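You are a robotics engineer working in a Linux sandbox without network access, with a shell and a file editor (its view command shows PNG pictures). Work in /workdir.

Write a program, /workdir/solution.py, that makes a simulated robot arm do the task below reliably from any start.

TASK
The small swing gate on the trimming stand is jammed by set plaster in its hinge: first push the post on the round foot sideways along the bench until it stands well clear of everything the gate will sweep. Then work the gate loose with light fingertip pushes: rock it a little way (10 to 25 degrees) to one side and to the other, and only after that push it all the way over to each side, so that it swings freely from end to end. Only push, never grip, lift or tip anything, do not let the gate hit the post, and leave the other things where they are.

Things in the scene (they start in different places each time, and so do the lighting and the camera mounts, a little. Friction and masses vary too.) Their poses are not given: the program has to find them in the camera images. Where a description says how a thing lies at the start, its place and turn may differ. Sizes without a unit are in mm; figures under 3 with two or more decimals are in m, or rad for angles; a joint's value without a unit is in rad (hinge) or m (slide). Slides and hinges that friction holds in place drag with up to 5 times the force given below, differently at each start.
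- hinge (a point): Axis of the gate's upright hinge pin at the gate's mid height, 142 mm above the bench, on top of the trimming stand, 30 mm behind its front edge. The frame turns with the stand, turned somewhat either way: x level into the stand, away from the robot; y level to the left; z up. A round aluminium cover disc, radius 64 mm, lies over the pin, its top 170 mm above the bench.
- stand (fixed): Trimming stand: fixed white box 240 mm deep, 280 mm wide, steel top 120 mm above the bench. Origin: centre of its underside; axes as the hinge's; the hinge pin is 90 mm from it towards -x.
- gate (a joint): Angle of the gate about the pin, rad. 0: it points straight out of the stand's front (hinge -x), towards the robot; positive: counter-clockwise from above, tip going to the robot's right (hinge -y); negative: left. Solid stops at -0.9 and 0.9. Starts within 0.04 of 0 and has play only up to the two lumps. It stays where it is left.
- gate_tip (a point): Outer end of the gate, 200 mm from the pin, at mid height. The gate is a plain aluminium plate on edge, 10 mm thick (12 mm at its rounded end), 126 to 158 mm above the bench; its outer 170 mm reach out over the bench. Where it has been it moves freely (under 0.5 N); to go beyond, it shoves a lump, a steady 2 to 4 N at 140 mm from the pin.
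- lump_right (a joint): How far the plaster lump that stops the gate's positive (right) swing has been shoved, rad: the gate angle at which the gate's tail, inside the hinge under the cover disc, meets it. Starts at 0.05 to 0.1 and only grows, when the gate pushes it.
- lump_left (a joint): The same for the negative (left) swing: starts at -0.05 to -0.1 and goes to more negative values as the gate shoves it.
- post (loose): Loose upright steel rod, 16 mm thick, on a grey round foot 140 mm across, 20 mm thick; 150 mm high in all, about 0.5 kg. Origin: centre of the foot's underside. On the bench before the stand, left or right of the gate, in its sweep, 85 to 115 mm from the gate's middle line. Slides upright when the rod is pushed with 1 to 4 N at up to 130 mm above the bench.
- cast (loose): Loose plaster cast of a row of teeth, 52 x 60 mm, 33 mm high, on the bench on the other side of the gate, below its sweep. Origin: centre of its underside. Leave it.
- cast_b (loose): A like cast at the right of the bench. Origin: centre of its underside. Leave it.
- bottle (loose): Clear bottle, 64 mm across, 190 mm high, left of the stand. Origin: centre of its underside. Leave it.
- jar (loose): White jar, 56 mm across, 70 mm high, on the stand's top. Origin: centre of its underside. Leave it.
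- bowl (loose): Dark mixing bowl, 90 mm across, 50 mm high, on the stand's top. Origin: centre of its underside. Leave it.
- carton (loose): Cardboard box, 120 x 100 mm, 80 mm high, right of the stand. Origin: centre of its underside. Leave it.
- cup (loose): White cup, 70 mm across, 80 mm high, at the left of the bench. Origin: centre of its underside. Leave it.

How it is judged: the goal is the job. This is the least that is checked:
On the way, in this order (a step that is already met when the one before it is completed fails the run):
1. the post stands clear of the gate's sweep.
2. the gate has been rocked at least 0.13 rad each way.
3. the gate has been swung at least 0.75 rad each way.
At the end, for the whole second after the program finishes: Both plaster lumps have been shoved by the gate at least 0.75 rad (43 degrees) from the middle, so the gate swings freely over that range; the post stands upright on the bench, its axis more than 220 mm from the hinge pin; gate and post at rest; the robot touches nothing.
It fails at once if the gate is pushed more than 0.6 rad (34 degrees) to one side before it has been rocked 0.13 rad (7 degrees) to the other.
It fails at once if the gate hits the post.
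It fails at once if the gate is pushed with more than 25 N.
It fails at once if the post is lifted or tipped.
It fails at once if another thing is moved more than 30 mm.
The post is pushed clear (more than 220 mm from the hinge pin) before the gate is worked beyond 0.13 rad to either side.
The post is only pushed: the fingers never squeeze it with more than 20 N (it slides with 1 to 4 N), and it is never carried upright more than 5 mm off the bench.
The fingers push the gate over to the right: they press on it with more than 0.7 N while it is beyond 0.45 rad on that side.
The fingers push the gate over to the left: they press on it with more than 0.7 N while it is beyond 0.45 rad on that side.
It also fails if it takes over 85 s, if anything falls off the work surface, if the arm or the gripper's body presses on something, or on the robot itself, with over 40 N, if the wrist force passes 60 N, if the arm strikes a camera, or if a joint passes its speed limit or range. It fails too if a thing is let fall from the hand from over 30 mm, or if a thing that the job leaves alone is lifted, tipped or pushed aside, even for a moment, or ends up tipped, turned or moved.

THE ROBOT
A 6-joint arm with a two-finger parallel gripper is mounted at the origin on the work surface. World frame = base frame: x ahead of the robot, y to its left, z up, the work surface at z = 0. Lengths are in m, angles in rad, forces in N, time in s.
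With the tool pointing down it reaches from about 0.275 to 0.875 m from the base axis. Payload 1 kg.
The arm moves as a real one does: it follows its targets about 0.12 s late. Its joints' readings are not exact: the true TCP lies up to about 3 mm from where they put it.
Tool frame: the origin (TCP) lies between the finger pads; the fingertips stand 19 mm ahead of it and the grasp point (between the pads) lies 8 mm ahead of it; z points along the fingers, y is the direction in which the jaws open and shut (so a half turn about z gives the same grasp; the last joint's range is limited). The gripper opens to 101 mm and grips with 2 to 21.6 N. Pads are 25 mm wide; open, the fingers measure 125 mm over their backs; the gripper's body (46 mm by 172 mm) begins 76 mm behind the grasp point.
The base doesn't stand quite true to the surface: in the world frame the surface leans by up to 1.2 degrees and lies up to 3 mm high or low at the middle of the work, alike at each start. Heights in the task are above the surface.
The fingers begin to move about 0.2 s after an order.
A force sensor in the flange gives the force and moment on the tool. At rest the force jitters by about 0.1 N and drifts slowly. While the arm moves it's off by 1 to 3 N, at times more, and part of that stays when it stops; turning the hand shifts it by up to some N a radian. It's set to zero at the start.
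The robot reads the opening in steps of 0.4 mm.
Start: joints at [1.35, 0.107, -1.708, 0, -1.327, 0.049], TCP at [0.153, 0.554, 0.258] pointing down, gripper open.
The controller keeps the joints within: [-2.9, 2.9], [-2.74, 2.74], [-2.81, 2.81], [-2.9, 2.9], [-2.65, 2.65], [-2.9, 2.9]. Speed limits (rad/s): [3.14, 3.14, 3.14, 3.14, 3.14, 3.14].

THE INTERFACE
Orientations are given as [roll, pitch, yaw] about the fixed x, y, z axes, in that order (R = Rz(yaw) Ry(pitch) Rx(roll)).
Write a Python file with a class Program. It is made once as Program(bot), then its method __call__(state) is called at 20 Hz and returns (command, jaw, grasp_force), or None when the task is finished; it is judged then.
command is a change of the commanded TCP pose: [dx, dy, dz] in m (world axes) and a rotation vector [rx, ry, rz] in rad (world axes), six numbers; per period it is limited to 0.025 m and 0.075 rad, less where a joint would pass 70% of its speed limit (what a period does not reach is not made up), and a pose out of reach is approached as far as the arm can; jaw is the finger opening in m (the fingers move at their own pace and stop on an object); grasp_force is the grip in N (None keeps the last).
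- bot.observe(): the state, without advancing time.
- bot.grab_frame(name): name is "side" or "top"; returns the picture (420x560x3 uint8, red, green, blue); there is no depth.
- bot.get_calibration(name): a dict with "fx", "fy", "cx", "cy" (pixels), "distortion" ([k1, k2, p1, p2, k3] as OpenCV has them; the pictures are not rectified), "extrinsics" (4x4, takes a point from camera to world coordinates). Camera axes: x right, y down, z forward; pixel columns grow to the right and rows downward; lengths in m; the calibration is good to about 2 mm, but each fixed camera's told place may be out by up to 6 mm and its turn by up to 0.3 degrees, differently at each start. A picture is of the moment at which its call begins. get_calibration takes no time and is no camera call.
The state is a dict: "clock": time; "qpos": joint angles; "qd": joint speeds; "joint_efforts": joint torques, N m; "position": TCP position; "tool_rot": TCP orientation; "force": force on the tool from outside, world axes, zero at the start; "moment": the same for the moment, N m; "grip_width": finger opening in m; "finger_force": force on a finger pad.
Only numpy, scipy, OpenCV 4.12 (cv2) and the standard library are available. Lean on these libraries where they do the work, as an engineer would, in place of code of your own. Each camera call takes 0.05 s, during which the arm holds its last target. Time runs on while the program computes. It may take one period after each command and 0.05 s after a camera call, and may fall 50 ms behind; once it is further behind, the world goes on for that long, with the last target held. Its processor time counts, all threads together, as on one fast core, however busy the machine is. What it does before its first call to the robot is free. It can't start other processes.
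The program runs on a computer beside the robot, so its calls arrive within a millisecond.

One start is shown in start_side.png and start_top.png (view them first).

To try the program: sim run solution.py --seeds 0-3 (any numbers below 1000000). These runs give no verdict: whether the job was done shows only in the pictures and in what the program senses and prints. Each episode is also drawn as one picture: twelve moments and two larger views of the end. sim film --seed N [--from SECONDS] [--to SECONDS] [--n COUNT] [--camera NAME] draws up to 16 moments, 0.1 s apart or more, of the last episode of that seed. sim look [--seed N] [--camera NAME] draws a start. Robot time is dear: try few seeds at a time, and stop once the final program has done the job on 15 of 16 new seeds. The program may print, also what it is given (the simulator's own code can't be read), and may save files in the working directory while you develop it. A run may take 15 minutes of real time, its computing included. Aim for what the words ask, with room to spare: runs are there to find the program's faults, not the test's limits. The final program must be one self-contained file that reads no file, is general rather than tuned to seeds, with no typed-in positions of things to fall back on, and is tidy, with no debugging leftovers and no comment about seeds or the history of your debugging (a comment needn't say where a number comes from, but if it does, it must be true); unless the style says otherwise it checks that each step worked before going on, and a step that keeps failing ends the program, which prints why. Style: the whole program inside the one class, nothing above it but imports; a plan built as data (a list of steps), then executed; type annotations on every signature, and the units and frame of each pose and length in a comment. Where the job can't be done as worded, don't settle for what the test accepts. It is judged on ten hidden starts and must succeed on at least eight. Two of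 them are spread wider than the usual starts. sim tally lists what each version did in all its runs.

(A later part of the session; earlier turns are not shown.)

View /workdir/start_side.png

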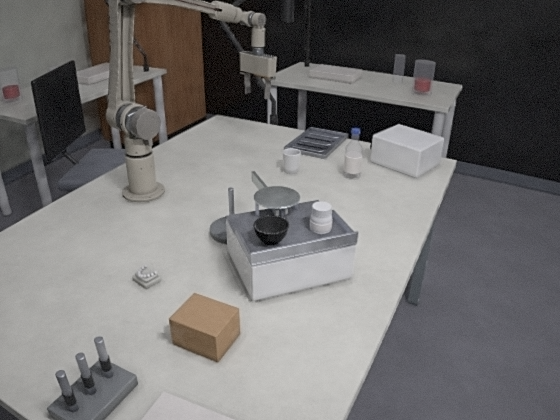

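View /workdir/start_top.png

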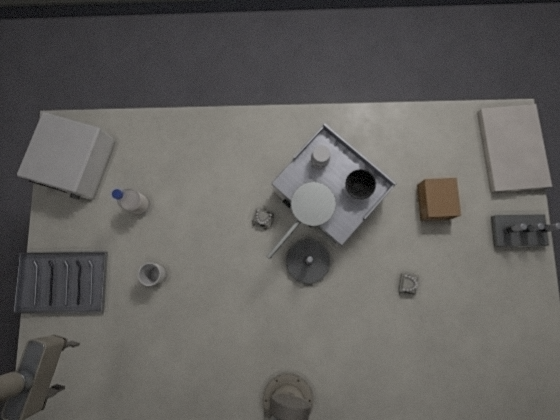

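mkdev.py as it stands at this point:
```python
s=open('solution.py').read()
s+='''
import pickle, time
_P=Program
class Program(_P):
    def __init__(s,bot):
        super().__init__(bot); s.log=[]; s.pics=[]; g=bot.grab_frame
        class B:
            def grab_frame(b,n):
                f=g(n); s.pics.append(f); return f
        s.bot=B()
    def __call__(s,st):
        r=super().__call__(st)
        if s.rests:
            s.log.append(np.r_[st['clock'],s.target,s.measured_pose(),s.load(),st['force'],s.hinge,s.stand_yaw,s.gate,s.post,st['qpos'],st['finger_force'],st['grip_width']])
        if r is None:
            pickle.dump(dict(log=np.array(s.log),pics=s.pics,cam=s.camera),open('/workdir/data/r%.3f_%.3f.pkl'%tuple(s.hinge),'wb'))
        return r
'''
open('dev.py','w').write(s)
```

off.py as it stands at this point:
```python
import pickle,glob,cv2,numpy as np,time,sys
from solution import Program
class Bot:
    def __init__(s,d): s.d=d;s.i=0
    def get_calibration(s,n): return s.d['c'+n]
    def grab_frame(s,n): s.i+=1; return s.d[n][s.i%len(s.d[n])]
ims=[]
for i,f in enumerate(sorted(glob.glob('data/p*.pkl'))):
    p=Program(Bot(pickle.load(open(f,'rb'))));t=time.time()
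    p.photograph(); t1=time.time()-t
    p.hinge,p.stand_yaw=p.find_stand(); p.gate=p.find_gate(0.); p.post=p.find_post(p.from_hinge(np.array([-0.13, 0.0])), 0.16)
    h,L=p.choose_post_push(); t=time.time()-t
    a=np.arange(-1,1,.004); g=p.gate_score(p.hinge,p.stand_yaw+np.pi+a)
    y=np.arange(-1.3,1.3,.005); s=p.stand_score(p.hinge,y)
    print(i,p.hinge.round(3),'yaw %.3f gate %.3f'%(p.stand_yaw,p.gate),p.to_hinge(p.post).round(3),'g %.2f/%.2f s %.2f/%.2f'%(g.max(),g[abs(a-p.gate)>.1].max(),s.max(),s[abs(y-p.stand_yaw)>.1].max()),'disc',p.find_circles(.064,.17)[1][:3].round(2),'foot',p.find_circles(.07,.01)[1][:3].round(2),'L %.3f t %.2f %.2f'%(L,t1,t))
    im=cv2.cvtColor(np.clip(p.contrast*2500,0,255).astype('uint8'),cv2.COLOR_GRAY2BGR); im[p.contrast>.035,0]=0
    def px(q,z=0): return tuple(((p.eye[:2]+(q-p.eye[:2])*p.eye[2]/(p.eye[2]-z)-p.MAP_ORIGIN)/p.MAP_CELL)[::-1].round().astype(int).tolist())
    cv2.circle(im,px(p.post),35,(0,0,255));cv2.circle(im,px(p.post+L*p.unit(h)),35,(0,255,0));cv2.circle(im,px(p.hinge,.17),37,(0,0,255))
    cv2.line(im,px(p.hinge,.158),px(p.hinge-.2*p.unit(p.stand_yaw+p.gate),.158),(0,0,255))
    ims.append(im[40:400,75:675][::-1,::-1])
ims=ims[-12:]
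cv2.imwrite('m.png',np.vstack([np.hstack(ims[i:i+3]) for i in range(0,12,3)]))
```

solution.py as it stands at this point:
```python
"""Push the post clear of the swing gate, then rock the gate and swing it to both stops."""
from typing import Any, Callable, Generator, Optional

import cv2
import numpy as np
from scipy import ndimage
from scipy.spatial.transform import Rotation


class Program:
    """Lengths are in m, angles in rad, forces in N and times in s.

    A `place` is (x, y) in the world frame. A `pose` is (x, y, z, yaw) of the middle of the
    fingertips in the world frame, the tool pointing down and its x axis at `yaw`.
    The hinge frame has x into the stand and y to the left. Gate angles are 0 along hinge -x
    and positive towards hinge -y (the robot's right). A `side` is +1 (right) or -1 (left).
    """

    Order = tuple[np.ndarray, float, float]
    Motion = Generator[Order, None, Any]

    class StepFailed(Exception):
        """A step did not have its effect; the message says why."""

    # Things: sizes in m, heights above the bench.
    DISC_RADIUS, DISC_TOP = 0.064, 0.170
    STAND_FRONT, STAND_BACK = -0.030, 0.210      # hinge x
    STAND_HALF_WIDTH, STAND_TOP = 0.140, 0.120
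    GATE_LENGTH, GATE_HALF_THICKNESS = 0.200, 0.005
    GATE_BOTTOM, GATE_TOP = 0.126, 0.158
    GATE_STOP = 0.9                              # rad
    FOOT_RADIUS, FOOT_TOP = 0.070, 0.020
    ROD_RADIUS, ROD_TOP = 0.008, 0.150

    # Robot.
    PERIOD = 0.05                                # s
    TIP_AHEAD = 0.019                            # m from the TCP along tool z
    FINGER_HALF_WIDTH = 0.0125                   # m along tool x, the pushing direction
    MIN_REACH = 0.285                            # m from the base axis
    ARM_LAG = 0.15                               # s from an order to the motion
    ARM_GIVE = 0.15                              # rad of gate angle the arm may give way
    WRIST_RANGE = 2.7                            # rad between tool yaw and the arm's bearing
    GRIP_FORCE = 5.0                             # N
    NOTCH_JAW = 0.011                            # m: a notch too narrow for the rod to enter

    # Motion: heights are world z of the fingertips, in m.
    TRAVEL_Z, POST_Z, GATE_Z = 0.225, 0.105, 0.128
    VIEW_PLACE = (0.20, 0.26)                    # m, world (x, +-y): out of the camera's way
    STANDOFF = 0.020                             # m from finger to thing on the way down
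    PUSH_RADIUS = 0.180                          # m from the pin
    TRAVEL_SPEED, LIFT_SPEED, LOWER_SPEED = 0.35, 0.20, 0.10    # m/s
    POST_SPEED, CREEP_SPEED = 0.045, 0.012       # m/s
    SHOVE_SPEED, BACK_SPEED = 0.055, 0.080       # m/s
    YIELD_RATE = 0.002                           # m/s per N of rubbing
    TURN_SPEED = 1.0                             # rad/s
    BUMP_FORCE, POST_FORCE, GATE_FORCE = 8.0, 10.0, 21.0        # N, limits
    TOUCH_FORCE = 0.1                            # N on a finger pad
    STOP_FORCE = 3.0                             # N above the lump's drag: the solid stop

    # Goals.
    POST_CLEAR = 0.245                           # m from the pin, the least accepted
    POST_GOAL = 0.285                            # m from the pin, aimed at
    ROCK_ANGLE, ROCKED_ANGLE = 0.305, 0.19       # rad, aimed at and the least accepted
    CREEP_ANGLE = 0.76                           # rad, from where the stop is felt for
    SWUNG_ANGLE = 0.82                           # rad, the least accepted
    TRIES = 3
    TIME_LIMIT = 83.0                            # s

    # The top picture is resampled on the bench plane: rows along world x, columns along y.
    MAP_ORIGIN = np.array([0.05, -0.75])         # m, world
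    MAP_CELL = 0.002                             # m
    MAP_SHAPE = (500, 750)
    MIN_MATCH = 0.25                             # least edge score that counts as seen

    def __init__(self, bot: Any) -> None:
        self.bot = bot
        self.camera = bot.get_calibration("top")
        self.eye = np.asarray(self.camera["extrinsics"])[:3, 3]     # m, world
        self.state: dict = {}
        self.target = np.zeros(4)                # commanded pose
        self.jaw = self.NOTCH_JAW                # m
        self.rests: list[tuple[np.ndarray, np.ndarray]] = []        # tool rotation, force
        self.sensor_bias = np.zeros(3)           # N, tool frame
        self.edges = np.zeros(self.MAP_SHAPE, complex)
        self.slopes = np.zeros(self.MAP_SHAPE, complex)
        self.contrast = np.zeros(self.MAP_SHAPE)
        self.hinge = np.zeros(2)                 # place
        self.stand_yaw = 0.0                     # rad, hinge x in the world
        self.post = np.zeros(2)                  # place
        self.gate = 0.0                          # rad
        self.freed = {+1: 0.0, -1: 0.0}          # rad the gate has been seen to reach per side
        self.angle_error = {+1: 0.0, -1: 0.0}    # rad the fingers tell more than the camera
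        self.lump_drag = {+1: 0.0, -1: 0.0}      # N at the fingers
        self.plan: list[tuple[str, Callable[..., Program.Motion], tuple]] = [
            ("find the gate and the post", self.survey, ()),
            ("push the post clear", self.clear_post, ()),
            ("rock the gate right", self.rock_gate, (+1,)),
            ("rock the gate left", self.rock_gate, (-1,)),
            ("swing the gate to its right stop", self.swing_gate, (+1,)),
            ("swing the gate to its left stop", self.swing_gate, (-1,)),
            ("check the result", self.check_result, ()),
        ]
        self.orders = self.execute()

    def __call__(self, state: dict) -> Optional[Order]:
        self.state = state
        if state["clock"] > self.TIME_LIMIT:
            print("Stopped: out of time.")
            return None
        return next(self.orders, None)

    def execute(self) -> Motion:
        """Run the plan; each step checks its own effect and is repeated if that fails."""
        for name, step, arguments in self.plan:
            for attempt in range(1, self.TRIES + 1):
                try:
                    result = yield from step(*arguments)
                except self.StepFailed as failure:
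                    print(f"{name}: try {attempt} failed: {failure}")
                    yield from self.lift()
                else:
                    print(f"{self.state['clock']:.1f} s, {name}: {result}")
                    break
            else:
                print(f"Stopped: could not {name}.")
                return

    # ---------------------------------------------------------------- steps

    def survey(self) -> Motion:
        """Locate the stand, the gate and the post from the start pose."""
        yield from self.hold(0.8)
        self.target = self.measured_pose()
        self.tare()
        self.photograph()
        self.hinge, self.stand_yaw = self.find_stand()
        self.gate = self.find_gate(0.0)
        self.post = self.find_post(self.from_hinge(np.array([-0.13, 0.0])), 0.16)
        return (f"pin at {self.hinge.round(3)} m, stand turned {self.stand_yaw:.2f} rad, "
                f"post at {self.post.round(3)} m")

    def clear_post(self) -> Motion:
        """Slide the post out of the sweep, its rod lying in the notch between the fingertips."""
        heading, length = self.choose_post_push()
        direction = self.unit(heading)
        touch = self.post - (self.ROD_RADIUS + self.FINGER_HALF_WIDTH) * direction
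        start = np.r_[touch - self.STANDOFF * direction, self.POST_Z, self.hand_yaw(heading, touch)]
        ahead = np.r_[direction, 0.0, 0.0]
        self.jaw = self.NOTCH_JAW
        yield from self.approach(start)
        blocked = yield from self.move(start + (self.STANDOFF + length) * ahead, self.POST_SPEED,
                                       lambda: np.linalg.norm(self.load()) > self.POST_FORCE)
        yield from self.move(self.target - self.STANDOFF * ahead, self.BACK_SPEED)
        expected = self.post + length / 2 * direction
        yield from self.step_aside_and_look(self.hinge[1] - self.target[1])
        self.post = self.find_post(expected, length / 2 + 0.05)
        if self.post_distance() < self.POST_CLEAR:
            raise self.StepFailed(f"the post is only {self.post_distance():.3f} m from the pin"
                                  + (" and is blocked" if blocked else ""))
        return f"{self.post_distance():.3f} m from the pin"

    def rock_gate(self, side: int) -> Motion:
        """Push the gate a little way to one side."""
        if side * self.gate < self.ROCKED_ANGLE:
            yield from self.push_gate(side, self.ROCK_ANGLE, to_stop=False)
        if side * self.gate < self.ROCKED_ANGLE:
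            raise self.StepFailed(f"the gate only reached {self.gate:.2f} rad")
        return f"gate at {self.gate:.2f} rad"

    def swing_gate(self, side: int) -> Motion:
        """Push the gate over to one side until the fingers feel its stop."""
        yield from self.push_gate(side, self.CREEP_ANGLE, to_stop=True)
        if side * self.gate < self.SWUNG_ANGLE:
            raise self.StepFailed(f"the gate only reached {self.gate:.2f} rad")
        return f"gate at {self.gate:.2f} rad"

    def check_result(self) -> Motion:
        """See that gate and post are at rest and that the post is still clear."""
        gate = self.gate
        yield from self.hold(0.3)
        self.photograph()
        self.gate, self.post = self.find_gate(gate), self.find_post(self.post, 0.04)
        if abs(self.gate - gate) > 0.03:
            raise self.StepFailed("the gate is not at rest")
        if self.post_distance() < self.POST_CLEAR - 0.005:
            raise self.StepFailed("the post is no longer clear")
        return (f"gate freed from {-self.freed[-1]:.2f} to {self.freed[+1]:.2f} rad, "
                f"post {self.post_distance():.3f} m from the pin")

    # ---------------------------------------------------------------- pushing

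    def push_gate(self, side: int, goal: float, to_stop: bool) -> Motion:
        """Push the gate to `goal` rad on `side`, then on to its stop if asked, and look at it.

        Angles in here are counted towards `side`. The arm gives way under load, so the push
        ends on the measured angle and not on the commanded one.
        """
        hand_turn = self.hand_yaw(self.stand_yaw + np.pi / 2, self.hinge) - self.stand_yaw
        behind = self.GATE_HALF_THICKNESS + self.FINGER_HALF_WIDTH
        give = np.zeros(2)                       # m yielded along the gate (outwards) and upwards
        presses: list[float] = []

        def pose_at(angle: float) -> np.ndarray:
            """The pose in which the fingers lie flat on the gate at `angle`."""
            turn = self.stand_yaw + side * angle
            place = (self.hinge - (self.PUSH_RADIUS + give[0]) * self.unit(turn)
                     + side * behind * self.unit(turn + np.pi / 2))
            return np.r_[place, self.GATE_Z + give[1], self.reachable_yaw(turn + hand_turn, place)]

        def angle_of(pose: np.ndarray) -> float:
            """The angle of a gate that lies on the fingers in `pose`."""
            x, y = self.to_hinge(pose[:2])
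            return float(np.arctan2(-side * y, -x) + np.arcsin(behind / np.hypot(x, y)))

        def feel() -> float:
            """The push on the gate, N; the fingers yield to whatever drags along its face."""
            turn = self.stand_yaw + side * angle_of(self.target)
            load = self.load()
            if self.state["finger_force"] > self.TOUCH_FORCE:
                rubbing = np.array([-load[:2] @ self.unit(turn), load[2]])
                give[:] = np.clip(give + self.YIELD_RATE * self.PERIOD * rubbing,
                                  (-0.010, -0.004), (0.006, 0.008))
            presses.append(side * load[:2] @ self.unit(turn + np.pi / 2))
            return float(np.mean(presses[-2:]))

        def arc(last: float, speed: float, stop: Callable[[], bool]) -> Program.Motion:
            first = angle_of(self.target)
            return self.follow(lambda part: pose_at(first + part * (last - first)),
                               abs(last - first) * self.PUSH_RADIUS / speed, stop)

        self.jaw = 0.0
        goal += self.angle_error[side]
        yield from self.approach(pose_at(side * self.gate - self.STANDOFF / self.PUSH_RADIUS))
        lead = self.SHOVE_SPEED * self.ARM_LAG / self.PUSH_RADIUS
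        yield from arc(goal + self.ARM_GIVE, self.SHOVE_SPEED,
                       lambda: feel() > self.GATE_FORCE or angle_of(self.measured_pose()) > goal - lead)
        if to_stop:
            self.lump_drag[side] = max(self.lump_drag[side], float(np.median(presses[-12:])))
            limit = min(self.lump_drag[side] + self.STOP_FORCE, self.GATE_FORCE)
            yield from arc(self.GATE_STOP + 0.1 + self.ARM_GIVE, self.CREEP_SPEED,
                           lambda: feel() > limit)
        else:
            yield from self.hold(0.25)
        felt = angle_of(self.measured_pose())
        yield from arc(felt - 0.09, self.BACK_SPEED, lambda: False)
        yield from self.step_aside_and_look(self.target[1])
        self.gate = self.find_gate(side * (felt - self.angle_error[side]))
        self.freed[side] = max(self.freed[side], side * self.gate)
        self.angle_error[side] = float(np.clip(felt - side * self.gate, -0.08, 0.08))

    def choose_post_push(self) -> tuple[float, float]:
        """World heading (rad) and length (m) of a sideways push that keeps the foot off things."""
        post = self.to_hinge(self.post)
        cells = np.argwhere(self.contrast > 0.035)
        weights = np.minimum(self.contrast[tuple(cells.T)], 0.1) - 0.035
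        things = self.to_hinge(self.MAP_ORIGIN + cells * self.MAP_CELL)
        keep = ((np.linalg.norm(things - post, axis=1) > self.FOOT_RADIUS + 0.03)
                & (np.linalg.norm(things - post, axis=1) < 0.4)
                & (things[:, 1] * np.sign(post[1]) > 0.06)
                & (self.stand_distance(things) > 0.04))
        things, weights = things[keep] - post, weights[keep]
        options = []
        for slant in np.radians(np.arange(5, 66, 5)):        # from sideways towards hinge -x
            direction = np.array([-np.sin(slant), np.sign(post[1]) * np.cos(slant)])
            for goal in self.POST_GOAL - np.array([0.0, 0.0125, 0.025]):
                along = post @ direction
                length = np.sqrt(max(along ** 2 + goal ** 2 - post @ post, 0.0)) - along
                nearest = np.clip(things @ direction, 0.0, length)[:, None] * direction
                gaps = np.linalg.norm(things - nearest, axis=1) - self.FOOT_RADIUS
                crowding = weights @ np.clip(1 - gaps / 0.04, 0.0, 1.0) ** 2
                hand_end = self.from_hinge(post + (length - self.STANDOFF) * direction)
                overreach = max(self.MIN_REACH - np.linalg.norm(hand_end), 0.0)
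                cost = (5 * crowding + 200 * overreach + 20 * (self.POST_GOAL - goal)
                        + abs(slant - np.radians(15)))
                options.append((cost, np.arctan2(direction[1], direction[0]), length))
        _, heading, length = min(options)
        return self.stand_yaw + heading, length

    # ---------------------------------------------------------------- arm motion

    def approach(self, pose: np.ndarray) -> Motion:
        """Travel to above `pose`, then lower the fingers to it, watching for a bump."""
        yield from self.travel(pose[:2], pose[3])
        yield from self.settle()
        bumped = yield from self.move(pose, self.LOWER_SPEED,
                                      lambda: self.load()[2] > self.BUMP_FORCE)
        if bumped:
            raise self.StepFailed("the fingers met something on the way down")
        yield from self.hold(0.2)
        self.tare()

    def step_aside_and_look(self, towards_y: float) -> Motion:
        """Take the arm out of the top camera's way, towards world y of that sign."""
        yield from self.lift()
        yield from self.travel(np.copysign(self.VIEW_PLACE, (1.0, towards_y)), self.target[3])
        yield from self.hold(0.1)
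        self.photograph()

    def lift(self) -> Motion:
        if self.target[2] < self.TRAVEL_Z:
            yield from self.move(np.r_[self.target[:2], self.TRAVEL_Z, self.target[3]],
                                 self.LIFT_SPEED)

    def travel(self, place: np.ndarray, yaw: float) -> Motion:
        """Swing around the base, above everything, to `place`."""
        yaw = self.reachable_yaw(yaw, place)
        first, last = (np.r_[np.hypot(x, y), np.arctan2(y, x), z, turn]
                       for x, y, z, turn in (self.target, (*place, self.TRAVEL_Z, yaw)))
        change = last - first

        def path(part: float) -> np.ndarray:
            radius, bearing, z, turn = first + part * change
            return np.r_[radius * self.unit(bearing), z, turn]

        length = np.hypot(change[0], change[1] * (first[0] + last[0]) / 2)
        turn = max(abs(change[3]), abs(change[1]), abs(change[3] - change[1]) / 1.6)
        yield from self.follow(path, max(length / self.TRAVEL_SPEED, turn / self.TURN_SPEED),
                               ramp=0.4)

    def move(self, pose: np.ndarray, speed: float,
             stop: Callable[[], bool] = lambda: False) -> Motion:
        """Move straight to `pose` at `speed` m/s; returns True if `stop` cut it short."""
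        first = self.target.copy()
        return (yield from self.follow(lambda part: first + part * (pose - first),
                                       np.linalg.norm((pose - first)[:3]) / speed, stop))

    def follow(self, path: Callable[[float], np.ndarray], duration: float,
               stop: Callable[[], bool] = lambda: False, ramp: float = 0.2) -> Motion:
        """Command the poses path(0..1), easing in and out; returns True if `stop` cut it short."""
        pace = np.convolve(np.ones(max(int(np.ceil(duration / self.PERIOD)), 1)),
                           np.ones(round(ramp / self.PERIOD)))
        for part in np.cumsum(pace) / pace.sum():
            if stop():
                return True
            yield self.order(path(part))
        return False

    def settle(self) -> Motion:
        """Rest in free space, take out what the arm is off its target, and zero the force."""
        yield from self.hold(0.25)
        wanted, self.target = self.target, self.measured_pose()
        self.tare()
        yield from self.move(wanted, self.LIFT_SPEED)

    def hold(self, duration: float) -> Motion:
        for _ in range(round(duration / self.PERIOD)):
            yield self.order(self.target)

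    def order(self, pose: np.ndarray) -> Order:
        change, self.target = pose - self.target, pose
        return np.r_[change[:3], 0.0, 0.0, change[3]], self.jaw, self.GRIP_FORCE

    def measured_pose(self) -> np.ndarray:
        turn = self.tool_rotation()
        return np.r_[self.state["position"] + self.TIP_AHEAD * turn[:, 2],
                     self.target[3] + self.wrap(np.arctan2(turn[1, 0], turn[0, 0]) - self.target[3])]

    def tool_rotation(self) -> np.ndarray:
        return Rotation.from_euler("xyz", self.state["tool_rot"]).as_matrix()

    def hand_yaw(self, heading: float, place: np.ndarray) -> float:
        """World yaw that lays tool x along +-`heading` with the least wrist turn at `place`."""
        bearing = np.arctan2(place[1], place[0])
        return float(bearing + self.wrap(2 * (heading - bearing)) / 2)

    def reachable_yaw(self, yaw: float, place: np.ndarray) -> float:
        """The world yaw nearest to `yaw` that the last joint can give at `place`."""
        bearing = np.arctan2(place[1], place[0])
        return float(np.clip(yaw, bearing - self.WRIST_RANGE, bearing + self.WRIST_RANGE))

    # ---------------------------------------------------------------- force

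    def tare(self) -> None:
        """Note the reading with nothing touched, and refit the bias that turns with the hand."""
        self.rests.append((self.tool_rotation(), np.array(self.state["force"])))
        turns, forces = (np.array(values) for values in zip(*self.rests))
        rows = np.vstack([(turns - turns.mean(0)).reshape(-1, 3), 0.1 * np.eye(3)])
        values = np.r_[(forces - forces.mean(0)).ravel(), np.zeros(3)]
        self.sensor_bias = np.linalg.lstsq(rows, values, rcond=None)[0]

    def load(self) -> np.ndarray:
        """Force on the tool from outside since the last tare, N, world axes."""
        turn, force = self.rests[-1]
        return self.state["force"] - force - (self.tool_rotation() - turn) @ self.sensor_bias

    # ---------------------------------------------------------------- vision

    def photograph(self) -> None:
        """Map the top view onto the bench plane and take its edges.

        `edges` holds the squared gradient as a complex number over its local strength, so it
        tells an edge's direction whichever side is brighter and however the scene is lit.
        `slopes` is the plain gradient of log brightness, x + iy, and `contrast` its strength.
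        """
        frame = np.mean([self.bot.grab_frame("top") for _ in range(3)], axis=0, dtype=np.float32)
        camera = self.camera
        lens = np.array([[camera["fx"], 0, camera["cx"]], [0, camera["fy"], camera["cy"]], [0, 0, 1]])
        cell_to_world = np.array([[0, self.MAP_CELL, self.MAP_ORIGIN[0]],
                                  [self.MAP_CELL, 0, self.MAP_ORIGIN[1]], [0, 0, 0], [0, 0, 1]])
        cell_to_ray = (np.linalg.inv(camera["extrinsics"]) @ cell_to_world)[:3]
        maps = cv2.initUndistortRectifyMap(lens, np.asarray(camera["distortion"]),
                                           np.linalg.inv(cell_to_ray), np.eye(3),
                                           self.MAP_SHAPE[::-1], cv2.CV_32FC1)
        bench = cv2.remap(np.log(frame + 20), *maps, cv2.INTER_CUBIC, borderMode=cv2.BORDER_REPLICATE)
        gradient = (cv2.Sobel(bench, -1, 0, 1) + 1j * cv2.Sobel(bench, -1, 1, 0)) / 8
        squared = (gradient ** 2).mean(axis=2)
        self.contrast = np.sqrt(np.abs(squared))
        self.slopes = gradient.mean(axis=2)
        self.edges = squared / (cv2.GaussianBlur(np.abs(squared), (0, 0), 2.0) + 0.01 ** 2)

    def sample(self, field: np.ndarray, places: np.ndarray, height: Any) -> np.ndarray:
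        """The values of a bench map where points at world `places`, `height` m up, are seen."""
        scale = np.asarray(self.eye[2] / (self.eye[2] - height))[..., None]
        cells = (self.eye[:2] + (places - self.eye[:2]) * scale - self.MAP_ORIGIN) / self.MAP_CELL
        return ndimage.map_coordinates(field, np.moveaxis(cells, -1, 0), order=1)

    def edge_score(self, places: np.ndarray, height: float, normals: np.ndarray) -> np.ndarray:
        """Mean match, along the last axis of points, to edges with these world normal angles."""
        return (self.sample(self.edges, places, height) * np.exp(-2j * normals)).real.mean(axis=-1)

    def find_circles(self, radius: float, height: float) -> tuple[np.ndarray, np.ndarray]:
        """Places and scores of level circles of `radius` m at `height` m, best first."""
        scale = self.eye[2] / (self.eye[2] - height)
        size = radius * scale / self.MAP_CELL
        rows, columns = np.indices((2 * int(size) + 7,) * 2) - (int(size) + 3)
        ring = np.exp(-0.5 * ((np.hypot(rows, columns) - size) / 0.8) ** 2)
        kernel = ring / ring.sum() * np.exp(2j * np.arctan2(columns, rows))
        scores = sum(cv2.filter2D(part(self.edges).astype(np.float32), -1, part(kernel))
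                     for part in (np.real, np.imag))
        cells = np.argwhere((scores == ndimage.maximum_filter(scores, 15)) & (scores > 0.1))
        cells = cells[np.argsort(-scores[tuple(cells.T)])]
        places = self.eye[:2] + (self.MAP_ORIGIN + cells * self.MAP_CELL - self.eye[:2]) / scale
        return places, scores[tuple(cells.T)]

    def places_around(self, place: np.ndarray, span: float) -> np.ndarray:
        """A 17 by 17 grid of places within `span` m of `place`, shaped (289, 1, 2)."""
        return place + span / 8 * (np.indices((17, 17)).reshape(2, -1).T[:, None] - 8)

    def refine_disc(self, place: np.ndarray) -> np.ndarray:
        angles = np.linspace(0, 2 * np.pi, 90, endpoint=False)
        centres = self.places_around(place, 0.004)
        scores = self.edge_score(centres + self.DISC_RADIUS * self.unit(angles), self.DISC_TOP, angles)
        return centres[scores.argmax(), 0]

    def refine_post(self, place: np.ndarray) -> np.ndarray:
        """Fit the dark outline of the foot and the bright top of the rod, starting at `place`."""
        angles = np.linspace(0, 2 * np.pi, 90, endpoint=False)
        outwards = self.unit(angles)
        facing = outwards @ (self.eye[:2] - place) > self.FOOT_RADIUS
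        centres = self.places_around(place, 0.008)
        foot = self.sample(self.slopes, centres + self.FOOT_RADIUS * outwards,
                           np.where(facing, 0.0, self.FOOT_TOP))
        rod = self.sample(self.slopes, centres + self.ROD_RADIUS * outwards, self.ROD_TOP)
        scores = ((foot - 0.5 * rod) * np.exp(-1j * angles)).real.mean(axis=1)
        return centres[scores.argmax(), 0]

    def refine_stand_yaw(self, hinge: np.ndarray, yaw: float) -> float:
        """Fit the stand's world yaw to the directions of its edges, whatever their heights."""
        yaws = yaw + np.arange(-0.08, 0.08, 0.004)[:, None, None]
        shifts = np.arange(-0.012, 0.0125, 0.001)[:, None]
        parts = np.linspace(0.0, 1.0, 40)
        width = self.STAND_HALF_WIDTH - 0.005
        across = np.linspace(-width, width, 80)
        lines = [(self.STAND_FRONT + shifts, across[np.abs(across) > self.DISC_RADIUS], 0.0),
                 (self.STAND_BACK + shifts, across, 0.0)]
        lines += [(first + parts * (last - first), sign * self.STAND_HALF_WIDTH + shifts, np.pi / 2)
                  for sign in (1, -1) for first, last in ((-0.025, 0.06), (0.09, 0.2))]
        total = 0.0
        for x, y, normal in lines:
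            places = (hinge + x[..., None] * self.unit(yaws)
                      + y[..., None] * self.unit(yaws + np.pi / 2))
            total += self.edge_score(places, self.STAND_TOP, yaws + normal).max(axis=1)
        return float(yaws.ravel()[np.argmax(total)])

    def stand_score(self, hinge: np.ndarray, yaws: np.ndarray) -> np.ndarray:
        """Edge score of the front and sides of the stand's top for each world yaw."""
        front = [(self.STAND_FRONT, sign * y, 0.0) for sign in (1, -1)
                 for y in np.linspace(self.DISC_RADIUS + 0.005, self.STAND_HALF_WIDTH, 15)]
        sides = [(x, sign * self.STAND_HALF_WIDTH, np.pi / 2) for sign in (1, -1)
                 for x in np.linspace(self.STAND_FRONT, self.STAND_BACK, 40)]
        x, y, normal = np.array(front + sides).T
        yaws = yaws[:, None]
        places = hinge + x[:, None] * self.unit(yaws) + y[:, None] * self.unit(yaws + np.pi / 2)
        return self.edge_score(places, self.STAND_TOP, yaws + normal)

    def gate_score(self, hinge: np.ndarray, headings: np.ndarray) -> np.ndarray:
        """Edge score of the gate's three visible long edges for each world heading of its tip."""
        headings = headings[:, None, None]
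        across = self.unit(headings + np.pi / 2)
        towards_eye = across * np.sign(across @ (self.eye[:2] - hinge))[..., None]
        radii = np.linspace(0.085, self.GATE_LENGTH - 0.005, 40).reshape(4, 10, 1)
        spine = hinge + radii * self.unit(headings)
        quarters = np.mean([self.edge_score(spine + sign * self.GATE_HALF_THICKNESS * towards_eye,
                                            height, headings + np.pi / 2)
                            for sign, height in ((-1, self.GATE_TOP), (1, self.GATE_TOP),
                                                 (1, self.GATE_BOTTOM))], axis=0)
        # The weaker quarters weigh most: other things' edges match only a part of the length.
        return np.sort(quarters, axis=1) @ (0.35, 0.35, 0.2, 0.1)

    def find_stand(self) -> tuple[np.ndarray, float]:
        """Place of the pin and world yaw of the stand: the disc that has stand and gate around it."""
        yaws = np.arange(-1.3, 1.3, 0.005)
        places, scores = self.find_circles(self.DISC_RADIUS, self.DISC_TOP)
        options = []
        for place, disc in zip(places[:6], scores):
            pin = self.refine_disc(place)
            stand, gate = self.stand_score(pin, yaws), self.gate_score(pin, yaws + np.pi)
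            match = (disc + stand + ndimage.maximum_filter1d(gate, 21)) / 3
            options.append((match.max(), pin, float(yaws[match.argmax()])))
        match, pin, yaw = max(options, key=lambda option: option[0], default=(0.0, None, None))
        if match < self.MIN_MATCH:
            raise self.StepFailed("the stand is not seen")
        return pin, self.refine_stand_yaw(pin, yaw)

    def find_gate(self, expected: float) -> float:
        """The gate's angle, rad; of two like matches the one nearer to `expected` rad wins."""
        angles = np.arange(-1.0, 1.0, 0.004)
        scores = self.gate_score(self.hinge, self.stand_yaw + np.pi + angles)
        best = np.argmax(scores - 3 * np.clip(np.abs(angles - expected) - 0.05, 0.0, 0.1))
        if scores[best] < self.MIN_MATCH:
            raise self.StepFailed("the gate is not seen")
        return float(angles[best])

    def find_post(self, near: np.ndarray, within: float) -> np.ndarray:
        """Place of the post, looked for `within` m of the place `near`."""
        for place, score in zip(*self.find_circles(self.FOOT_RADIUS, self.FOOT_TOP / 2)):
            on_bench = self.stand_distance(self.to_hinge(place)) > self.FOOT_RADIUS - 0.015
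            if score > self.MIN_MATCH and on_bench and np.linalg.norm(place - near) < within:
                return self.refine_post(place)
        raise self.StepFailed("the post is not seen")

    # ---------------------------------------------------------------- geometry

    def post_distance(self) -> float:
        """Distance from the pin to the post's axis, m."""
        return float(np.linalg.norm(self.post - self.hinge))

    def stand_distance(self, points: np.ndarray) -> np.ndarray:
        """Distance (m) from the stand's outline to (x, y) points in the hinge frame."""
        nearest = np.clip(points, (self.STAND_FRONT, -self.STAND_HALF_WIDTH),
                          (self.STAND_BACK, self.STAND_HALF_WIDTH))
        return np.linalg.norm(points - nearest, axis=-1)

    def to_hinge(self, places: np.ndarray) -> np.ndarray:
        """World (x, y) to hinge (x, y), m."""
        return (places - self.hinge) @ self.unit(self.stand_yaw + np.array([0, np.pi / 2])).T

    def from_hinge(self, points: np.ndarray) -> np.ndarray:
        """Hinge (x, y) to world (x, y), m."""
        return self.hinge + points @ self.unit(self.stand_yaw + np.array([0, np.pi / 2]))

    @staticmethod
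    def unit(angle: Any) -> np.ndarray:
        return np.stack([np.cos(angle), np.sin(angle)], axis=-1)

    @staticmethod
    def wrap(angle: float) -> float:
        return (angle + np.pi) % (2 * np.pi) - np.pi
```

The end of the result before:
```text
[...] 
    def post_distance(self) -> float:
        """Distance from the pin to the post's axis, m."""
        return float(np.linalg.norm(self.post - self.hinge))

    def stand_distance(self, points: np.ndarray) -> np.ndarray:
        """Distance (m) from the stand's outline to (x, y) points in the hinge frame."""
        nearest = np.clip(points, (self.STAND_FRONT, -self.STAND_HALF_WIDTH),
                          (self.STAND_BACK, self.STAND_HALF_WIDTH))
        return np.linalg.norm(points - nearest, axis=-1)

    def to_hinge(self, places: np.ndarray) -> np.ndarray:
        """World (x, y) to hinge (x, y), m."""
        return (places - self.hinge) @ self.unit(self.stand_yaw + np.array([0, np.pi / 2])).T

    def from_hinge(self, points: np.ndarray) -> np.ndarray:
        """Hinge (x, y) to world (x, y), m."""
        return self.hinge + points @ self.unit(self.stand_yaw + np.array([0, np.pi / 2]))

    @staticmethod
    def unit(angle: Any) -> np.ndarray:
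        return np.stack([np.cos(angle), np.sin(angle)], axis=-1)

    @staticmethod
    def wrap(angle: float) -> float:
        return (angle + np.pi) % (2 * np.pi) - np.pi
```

```bash
cd /workdir; python3 - <<'E'
s=open('solution.py').read()
def rep(a,b):
    global s
    assert s.count(a)==1,a
    s=s.replace(a,b)
def between(a,b,new):
    global s
    i=s.index(a); j=s.index(b,i); s=s[:i]+new+s[j:]
s=s[s.index('from typing'):]
rep('    """Lengths are in m,','    """Push the post clear of the swing gate, then rock the gate and swing it to both stops.\n\n    Lengths are in m,')
rep("self.find_post(self.from_hinge(np.array([-0.13, 0.0])), 0.16)","self.find_post(self.hinge, self.POST_GOAL)")
between('        post = self.to_hinge(self.post)\n        cells','        _, heading, length','''        post = self.to_hinge(self.post)          # m; all points in here are in the hinge frame
        outwards = np.sign(post[1])
        cells = np.argwhere(self.contrast > self.THING_CONTRAST)
        weights = np.minimum(self.contrast[tuple(cells.T)] / self.THING_CONTRAST - 1, 2.0)
        things = self.to_hinge(self.MAP_ORIGIN + cells * self.MAP_CELL)
        # Edges of the foot, the gate and the stand, with their near shadows, are no obstacles.
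        keep = ((np.linalg.norm(things - post, axis=1) > self.FOOT_RADIUS + 0.03)
                & (things[:, 1] * outwards > 0.06) & (self.stand_distance(things) > 0.04))
        things, weights = things[keep] - post, weights[keep]
        options = []
        for slant in np.radians(np.arange(5, 86, 5)):        # from sideways towards hinge -x
            direction = np.array([-np.sin(slant), outwards * np.cos(slant)])
            for goal in self.POST_GOAL - np.array([0.0, 0.0125, 0.025]):
                along = post @ direction
                length = np.sqrt(max(along ** 2 + goal ** 2 - post @ post, 0.0)) - along
                nearest = np.clip(things @ direction, 0.0, length)[:, None] * direction
                gaps = np.linalg.norm(things - nearest, axis=1) - self.FOOT_RADIUS
                crowding = weights @ np.clip(1 - gaps / self.BERTH, 0.0, 1.0) ** 2
                hand_end = self.from_hinge(post + (length - self.STANDOFF) * direction)
                overreach = max(self.MIN_REACH - np.linalg.norm(hand_end), 0.0)
                cost = (0.2 * crowding + 200 * overreach + 20 * (self.POST_GOAL - goal)
                        + 2 * (slant - self.POST_SLANT) ** 2)
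                options.append((cost, np.arctan2(direction[1], direction[0]), length))
''')
rep("    ROCK_ANGLE, ROCKED","    POST_SLANT = 0.26                            # rad from sideways, away from the stand\n    BERTH = 0.040                                # m wanted between the foot and other things\n    ROCK_ANGLE, ROCKED")
rep("    MIN_MATCH = 0.25","    THING_CONTRAST = 0.035                       # log brightness per cell: more than bare bench\n    MIN_MATCH = 0.25")
rep("    def lift(self) -> Motion:\n",'    def lift(self) -> Motion:\n        """Rise straight up to travel height."""\n')
rep("    def hold(self, duration: float) -> Motion:\n",'    def hold(self, duration: float) -> Motion:\n        """Stay put for `duration` s."""\n')
rep("    def order(self, pose: np.ndarray) -> Order:\n",'    def order(self, pose: np.ndarray) -> Order:\n        """The order that takes the commanded pose to `pose`."""\n')
rep("    def measured_pose(self) -> np.ndarray:\n",'    def measured_pose(self) -> np.ndarray:\n        """The pose as the joints tell it."""\n')
rep("    def refine_disc(self, place: np.ndarray) -> np.ndarray:\n",'    def refine_disc(self, place: np.ndarray) -> np.ndarray:\n        """Fit the rim of the cover disc, starting at `place`."""\n')
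rep("        lines = [(self.STAND_FRONT + shifts","        # Each line is (hinge x in m, hinge y in m, normal angle) and may shift on its own.\n        lines = [(self.STAND_FRONT + shifts")
open('solution.py','w').write(s)
E
sed -i 's/p.find_post(p.from_hinge(np.array(\[-0.13, 0.0\])), 0.16)/p.find_post(p.hinge,p.POST_GOAL)/' off.py; python3 off.py | awk '{print $0}' | cut -c1-66,135-; md5sum solution.py; sim run solution.py --seeds 100-107
```

```text
0 [ 0.623 -0.046] yaw -0.104 gate -0.008 [-0.119 -0.113] g 1.23/0. 0.06 0.27
1 [0.634 0.078] yaw -0.362 gate 0.024 [-0.121 -0.086] g 1.20/0.36 05 0.26
2 [0.631 0.015] yaw -0.207 gate 0.032 [-0.121 -0.096] g 1.35/0.46 05 0.26
3 [0.592 0.104] yaw -0.371 gate -0.028 [-0.124  0.097] g 1.33/0.30.05 0.28
4 [ 0.609 -0.14 ] yaw 0.073 gate 0.024 [-0.118 -0.111] g 1.27/0.53.05 0.29
5 [ 0.641 -0.055] yaw -0.611 gate 0.020 [-0.114 -0.1  ] g 1.10/0.30.05 0.30
6 [ 0.631 -0.043] yaw -0.071 gate -0.020 [-0.117  0.103] g 1.00/0. 0.06 0.29
7 [0.62  0.196] yaw 0.087 gate -0.040 [-0.116 -0.1  ] g 1.61/0.35 05 0.27
8 [0.62  0.071] yaw 0.218 gate 0.044 [-0.117  0.096] g 0.88/0.43 s4 0.27
9 [ 0.569 -0.141] yaw 0.318 gate 0.068 [-0.118  0.111] g 0.87/0.31.04 0.28
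10 [ 0.664 -0.05 ] yaw -0.176 gate -0.012 [-0.122 -0.086] g 0.72/0t 0.04 0.26
11 [0.596 0.078] yaw -0.567 gate -0.016 [-0.124  0.111] g 0.91/0.50.05 0.28
67cfb416df22b3f23440f4c779636654  solution.py
seed 100: ran (59.88 s, 0.33 s of it while the program computed)
  peaks (forces smoothed over 0.04 s; joint_speed as a share of its limit): {'wrist_N': 10.94, 'joint_speed': 0.32}
  printed:
    0.8 s, find the gate and the post: pin at [ 0.653 -0.064] m, stand turned -0.47 rad, post at [0.597 0.078] m
    13.0 s, push the post clear: 0.274 m from the pin
    21.2 s, rock the gate right: gate at 0.34 rad
    30.1 s, rock the gate left: gate at -0.28 rad
    42.9 s, swing the gate to its right stop: gate at 0.92 rad
    57.9 s, swing the gate to its left stop: gate at -0.90 rad
    58.4 s, check the result: gate freed from -0.90 to 0.92 rad, post 0.274 m from the pin
seed 101: ran (60.07 s, 0.37 s of it while the program computed)
  peaks (forces smoothed over 0.04 s; joint_speed as a share of its limit): {'wrist_N': 10.31, 'joint_speed': 0.32}
  printed:
    0.8 s, find the gate and the post: pin at [ 0.623 -0.023] m, stand turned 0.05 rad, post at [ 0.513 -0.136] m
    13.8 s, push the post clear: 0.279 m from the pin
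    21.4 s, rock the gate right: gate at 0.31 rad
    30.0 s, rock the gate left: gate at -0.37 rad
    42.6 s, swing the gate to its right stop: gate at 0.90 rad
    58.1 s, swing the gate to its left stop: gate at -0.92 rad
    58.6 s, check the result: gate freed from -0.92 to 0.90 rad, post 0.279 m from the pin
seed 102: ran (57.99 s, 0.24 s of it while the program computed)
  peaks (forces smoothed over 0.04 s; joint_speed as a share of its limit): {'wrist_N': 10.91, 'joint_speed': 0.32}
  printed:
    0.8 s, find the gate and the post: pin at [ 0.638 -0.015] m, stand turned -0.59 rad, post at [ 0.482 -0.041] m
    12.3 s, push the post clear: 0.275 m from the pin
    20.1 s, rock the gate right: gate at 0.28 rad
    28.8 s, rock the gate left: gate at -0.35 rad
    41.7 s, swing the gate to its right stop: gate at 0.90 rad
    56.1 s, swing the gate to its left stop: gate at -0.90 rad
    56.5 s, check the result: gate freed from -0.90 to 0.90 rad, post 0.275 m from the pin
seed 103: ran (57.37 s, 0.27 s of it while the program computed)
  peaks (forces smoothed over 0.04 s; joint_speed as a share of its limit): {'wrist_N': 10.99, 'joint_speed': 0.34}
  printed:
    0.8 s, find the gate and the post: pin at [ 0.637 -0.032] m, stand turned 0.64 rad, post at [ 0.491 -0.032] m
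    12.7 s, push the post clear: 0.292 m from the pin
    20.3 s, rock the gate right: gate at 0.24 rad
    28.8 s, rock the gate left: gate at -0.35 rad
    41.1 s, swing the gate to its right stop: gate at 0.88 rad
    55.5 s, swing the gate to its left stop: gate at -0.90 rad
    55.9 s, check the result: gate freed from -0.90 to 0.88 rad, post 0.292 m from the pin
seed 104: ran (59.29 s, 0.24 s of it while the program computed)
  peaks (forces smoothed over 0.04 s; joint_speed as a share of its limit): {'wrist_N': 9.43, 'joint_speed': 0.32}
  printed:
    0.8 s, find the gate and the post: pin at [0.646 0.026] m, stand turned -0.37 rad, post at [0.573 0.168] m
    12.8 s, push the post clear: 0.285 m from the pin
    20.7 s, rock the gate right: gate at 0.27 rad
    29.2 s, rock the gate left: gate at -0.33 rad
    42.3 s, swing the gate to its right stop: gate at 0.92 rad
    57.4 s, swing the gate to its left stop: gate at -0.91 rad
    57.8 s, check the result: gate freed from -0.91 to 0.92 rad, post 0.285 m from the pin
seed 105: ran (56.49 s, 0.24 s of it while the program computed)
  peaks (forces smoothed over 0.04 s; joint_speed as a share of its limit): {'wrist_N': 10.96, 'joint_speed': 0.35}
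  printed:
    0.8 s, find the gate and the post: pin at [0.623 0.014] m, stand turned -0.31 rad, post at [ 0.477 -0.052] m
    12.2 s, push the post clear: 0.270 m from the pin
    19.8 s, rock the gate right: gate at 0.22 rad
    28.2 s, rock the gate left: gate at -0.38 rad
    40.4 s, swing the gate to its right stop: gate at 0.90 rad
    54.6 s, swing the gate to its left stop: gate at -0.90 rad
    55.0 s, check the result: gate freed from -0.90 to 0.90 rad, post 0.270 m from the pin
seed 106: ran (61.23 s, 0.23 s of it while the program computed)
  peaks (forces smoothed over 0.04 s; joint_speed as a share of its limit): {'wrist_N': 10.86, 'joint_speed': 0.25}
  printed:
    0.8 s, find the gate and the post: pin at [ 0.665 -0.046] m, stand turned -0.16 rad, post at [0.565 0.06 ] m
    13.8 s, push the post clear: 0.279 m from the pin
    23.3 s, rock the gate right: gate at 0.32 rad
    32.2 s, rock the gate left: gate at -0.27 rad
    44.4 s, swing the gate to its right stop: gate at 0.89 rad
    59.3 s, swing the gate to its left stop: gate at -0.90 rad
    59.8 s, check the result: gate freed from -0.90 to 0.89 rad, post 0.279 m from the pin
seed 107: ran (58.41 s, 0.21 s of it while the program computed)
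  peaks (forces smoothed over 0.04 s; joint_speed as a share of its limit): {'wrist_N': 10.73, 'joint_speed': 0.3}
  printed:
    0.8 s, find the gate and the post: pin at [ 0.64  -0.055] m, stand turned -0.12 rad, post at [ 0.508 -0.13 ] m
    13.3 s, push the post clear: 0.283 m from the pin
    21.0 s, rock the gate right: gate at 0.32 rad
    29.7 s, rock the gate left: gate at -0.25 rad
    41.9 s, swing the gate to its right stop: gate at 0.91 rad
    56.5 s, swing the gate to its left stop: gate at -0.88 rad
    57.0 s, check the result: gate freed from -0.88 to 0.91 rad, post 0.283 m from the pin
seed 100 drawn, picture: /workdir/pics/film_31_100.png
seed 101 drawn, picture: /workdir/pics/film_31_101.png
seed 102 drawn, picture: /workdir/pics/film_31_102.png
seed 103 drawn, picture: /workdir/pics/film_31_103.png
seed 104 drawn, picture: /workdir/pics/film_31_104.png
seed 105 drawn, picture: /workdir/pics/film_31_105.png
seed 106 drawn, picture: /workdir/pics/film_31_106.png
seed 107 drawn, picture: /workdir/pics/film_31_107.png
8 run
```

```bash
cd /workdir; python3 mkdev.py; for e in 0.018 -0.018; do cp dev.py fault.py; cat >> fault.py <<E
_Q=Program
class Program(_Q):
    def __init__(s,bot):
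        super().__init__(bot); del s.plan[2:]
    def approach(s,pose):
        s.off=$e*s.unit(s.choose_post_push()[0]+np.pi/2); pose[:2]+=s.off
        print('post',s.post.round(3),'push',np.round(s.choose_post_push(),3))
        yield from super().approach(pose)
        
    def clear_post(s):
        r=yield from super().clear_post(); print(s.post.round(3)); return r
E
sim run fault.py --seeds 7 | grep -v drawn; done
```

```text
seed 7: ran (13.53 s, 0.28 s of it while the program computed)
  peaks (forces smoothed over 0.04 s; joint_speed as a share of its limit): {'wrist_N': 1.81, 'joint_speed': 0.24}
  printed:
    0.8 s, find the gate and the post: pin at [0.62  0.197] m, stand turned 0.09 rad, post at [0.513 0.086] m
    post [0.513 0.086] push [-1.747  0.144]
    [ 0.487 -0.055]
    12.0 s, push the post clear: 0.285 m from the pin
1 run
seed 7: ran (13.31 s, 0.31 s of it while the program computed)
  peaks (forces smoothed over 0.04 s; joint_speed as a share of its limit): {'wrist_N': 1.56, 'joint_speed': 0.26}
  printed:
    0.8 s, find the gate and the post: pin at [0.62  0.197] m, stand turned 0.09 rad, post at [0.513 0.086] m
    post [0.513 0.086] push [-1.747  0.144]
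    [ 0.489 -0.054]
    11.8 s, push the post clear: 0.283 m from the pin
1 run
```

```bash
cd /workdir; sim run solution.py --seeds 108-115 | tee o.txt | grep -v -e drawn -e printed -e "to its"; grep -c failed o.txt; sim film --seed 108 --from 0 --to 54 --n 2 --camera top; sim look --seed 108 --camera top; python3 -c "
import cv2,glob
for f in glob.glob('pics/part*108*')+glob.glob('pics/look*')+glob.glob('pics/film*_108*'): print(f,cv2.imread(f).shape)"
```

```text
seed 108: ran (60.08 s, 0.28 s of it while the program computed)
  peaks (forces smoothed over 0.04 s; joint_speed as a share of its limit): {'wrist_N': 10.58, 'joint_speed': 0.3}
    0.8 s, find the gate and the post: pin at [ 0.646 -0.068] m, stand turned 0.02 rad, post at [ 0.529 -0.165] m
    14.2 s, push the post clear: 0.283 m from the pin
    22.0 s, rock the gate right: gate at 0.30 rad
    30.6 s, rock the gate left: gate at -0.29 rad
    58.6 s, check the result: gate freed from -0.90 to 0.89 rad, post 0.283 m from the pin
seed 109: ran (57.23 s, 0.28 s of it while the program computed)
  peaks (forces smoothed over 0.04 s; joint_speed as a share of its limit): {'wrist_N': 8.56, 'joint_speed': 0.34}
    0.8 s, find the gate and the post: pin at [0.625 0.148] m, stand turned -0.12 rad, post at [0.518 0.251] m
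    12.3 s, push the post clear: 0.266 m from the pin
    20.2 s, rock the gate right: gate at 0.34 rad
    28.6 s, rock the gate left: gate at -0.28 rad
    55.7 s, check the result: gate freed from -0.88 to 0.92 rad, post 0.266 m from the pin
seed 110: ran (59.12 s, 0.22 s of it while the program computed)
  peaks (forces smoothed over 0.04 s; joint_speed as a share of its limit): {'wrist_N': 10.62, 'joint_speed': 0.36}
    0.8 s, find the gate and the post: pin at [0.618 0.099] m, stand turned 0.27 rad, post at [0.471 0.175] m
    12.9 s, push the post clear: 0.292 m from the pin
    20.8 s, rock the gate right: gate at 0.24 rad
    29.3 s, rock the gate left: gate at -0.32 rad
    57.7 s, check the result: gate freed from -0.91 to 0.90 rad, post 0.291 m from the pin
seed 111: ran (58.08 s, 0.23 s of it while the program computed)
  peaks (forces smoothed over 0.04 s; joint_speed as a share of its limit): {'wrist_N': 8.59, 'joint_speed': 0.37}
    0.8 s, find the gate and the post: pin at [ 0.631 -0.006] m, stand turned 0.30 rad, post at [0.492 0.043] m
    13.0 s, push the post clear: 0.279 m from the pin
    20.6 s, rock the gate right: gate at 0.33 rad
    29.2 s, rock the gate left: gate at -0.29 rad
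    56.6 s, check the result: gate freed from -0.90 to 0.92 rad, post 0.279 m from the pin
seed 112: ran (58.53 s, 0.23 s of it while the program computed)
  peaks (forces smoothed over 0.04 s; joint_speed as a share of its limit): {'wrist_N': 10.74, 'joint_speed': 0.32}
    0.8 s, find the gate and the post: pin at [0.628 0.144] m, stand turned -0.32 rad, post at [0.541 0.277] m
    12.4 s, push the post clear: 0.263 m from the pin
    20.9 s, rock the gate right: gate at 0.27 rad
    29.1 s, rock the gate left: gate at -0.32 rad
    57.1 s, check the result: gate freed from -0.90 to 0.90 rad, post 0.264 m from the pin
seed 113: ran (57.98 s, 0.23 s of it while the program computed)
  peaks (forces smoothed over 0.04 s; joint_speed as a share of its limit): {'wrist_N': 10.62, 'joint_speed': 0.32}
    0.8 s, find the gate and the post: pin at [ 0.634 -0.045] m, stand turned -0.14 rad, post at [ 0.498 -0.12 ] m
    13.1 s, push the post clear: 0.277 m from the pin
    20.7 s, rock the gate right: gate at 0.27 rad
    29.2 s, rock the gate left: gate at -0.32 rad
    56.5 s, check the result: gate freed from -0.89 to 0.90 rad, post 0.277 m from the pin
seed 114: ran (57.8 s, 0.25 s of it while the program computed)
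  peaks (forces smoothed over 0.04 s; joint_speed as a share of its limit): {'wrist_N': 9.36, 'joint_speed': 0.36}
    0.8 s, find the gate and the post: pin at [ 0.627 -0.032] m, stand turned 0.16 rad, post at [0.493 0.051] m
    12.9 s, push the post clear: 0.281 m from the pin
    20.4 s, rock the gate right: gate at 0.33 rad
    29.1 s, rock the gate left: gate at -0.28 rad
    56.4 s, check the result: gate freed from -0.90 to 0.90 rad, post 0.281 m from the pin
seed 115: ran (58.42 s, 0.32 s of it while the program computed)
  peaks (forces smoothed over 0.04 s; joint_speed as a share of its limit): {'wrist_N': 9.31, 'joint_speed': 0.31}
    0.8 s, find the gate and the post: pin at [ 0.634 -0.054] m, stand turned 0.22 rad, post at [ 0.536 -0.18 ] m
    14.0 s, push the post clear: 0.279 m from the pin
    21.8 s, rock the gate right: gate at 0.29 rad
    30.2 s, rock the gate left: gate at -0.32 rad
    57.0 s, check the result: gate freed from -0.90 to 0.89 rad, post 0.278 m from the pin
8 run
0
picture: /workdir/pics/part_1_108.png
picture: /workdir/pics/look_2.png
pics/part_1_108.png (450, 1200, 3)
pics/look_1.png (420, 560, 3)
pics/look_2.png (420, 560, 3)
pics/film_41_108.png (1125, 1200, 3)
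```

```bash
cd /workdir; python3 - <<'E'
import subprocess,cv2,numpy as np
T=[]
for s in range(100,116):
    o=subprocess.run(f'sim film --seed {s} --from 0 --to 54.9 --n 2 --camera top',shell=True,capture_output=True,text=True).stdout
    im=cv2.imread(o.split()[-1]); a=im[:,:600]
    import glob
    b=cv2.imread(glob.glob(f'pics/film_*_{s}.png')[0])[675:,:600]
    g=lambda x:cv2.cvtColor(x,cv2.COLOR_BGR2GRAY).astype(float)
    A,B=g(a),g(b); A*=140/np.median(A[200:350,100:500]);B*=140/np.median(B[200:350,100:500])
    T.append(np.clip(np.dstack([B,B,A]),0,255).astype('uint8')[100:360,70:530])
cv2.imwrite('m.png',np.vstack([np.hstack(T[i:i+4]) for i in range(0,16,4)]))
E
md5sum solution.py; sim tally
```

View /workdir/m.png

```text
67cfb416df22b3f23440f4c779636654  solution.py
version 1, probe.py: 2 runs, on seeds 0-1; peak wrist force 0 N, highest fall 0 mm, largest shift of a thing to be left alone 0 mm
version 2, probe.py: 10 runs, on seeds 2-11; peak wrist force 0 N, highest fall 0 mm, largest shift of a thing to be left alone 0 mm
version 3, probe2.py: 1 runs, on seeds 0; peak wrist force 1 N, highest fall 0 mm, largest shift of a thing to be left alone 0 mm
version 4, dev.py: 1 runs, on seeds 3; peak wrist force 12 N, highest fall 0 mm, largest shift of a thing to be left alone 0 mm
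version 5, dev.py: 3 runs, on seeds 0-2; peak wrist force 12 N, highest fall 0 mm, largest shift of a thing to be left alone 0 mm
version 6, fault.py: 2 runs, on seeds 4-5; peak wrist force 11 N, highest fall 0 mm, largest shift of a thing to be left alone 0 mm
version 7, dev.py: 4 runs, on seeds 6-9; peak wrist force 11 N, highest fall 0 mm, largest shift of a thing to be left alone 0 mm
version 8, solution.py as it stands: 16 runs, on seeds 100-115; peak wrist force 11 N, highest fall 0 mm, largest shift of a thing to be left alone 0 mm
version 9, fault.py: 1 runs, on seeds 7; peak wrist force 2 N, highest fall 0 mm, largest shift of a thing to be left alone 0 mm
version 10, fault.py: 1 runs, on seeds 7; peak wrist force 2 N, highest fall 0 mm, largest shift of a thing to be left alone 0 mm
```

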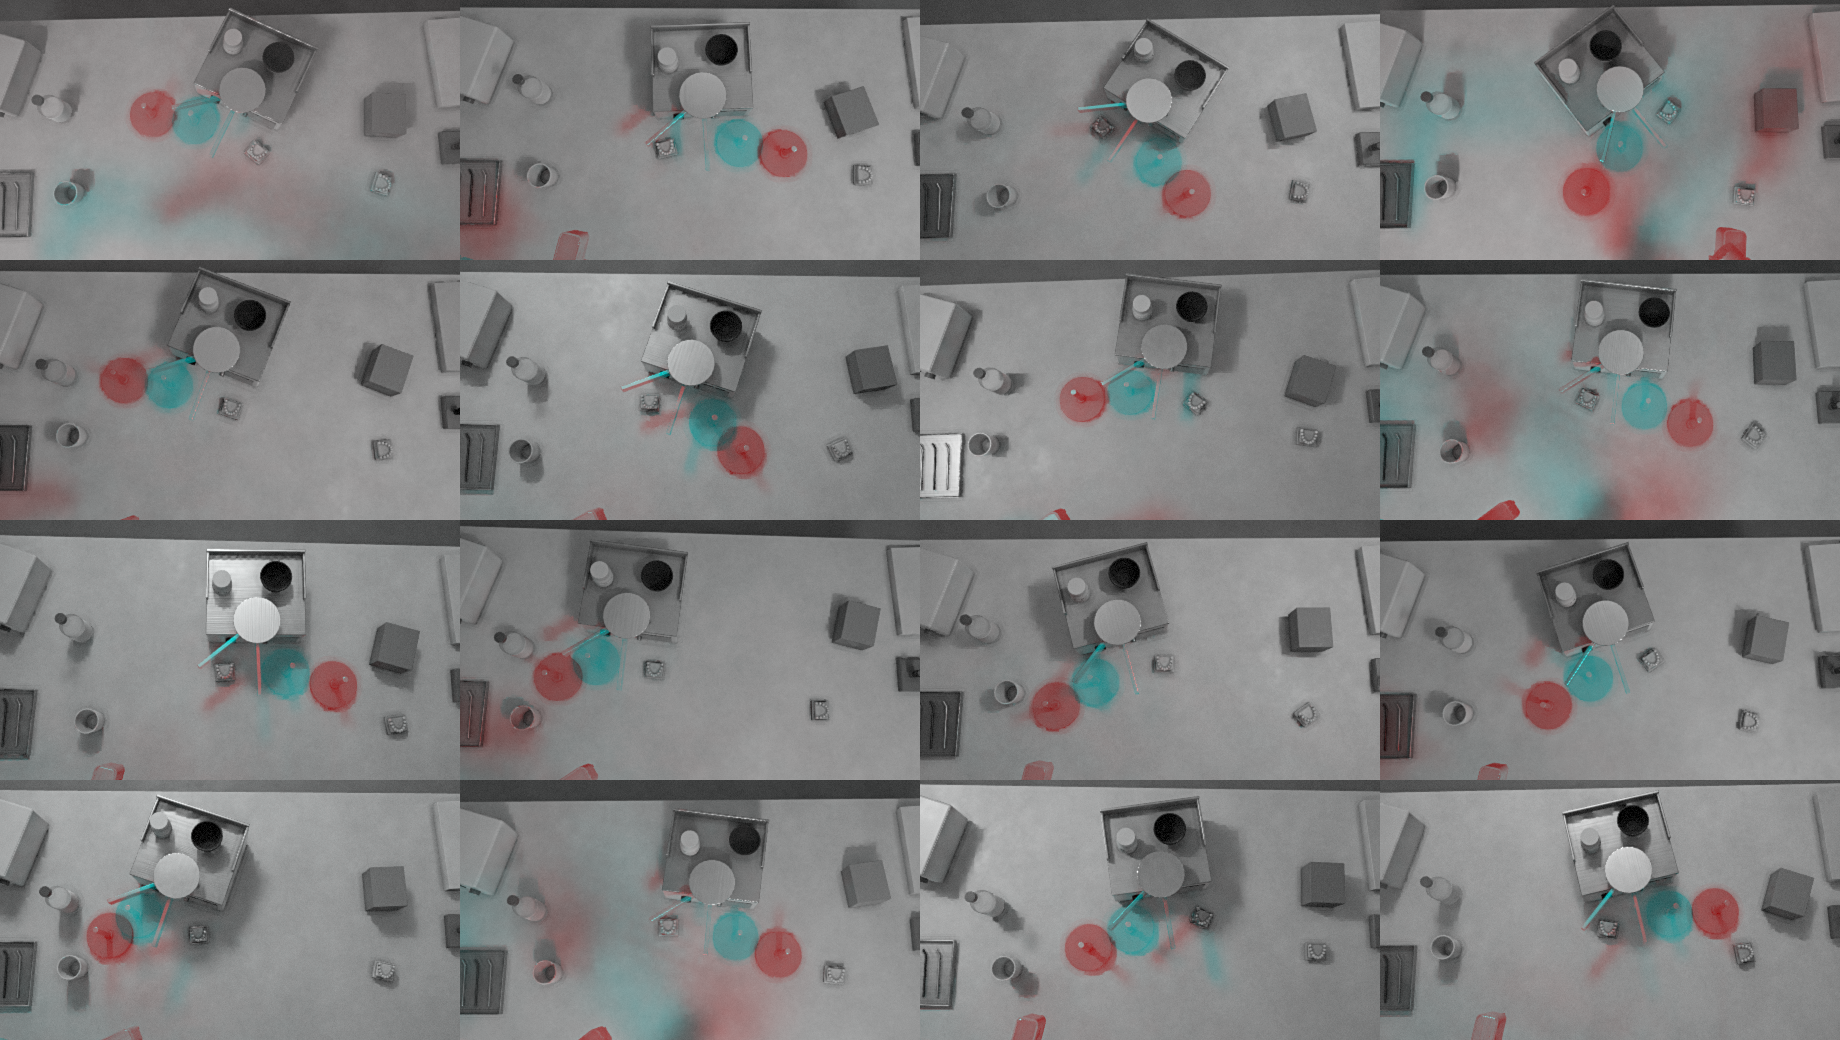

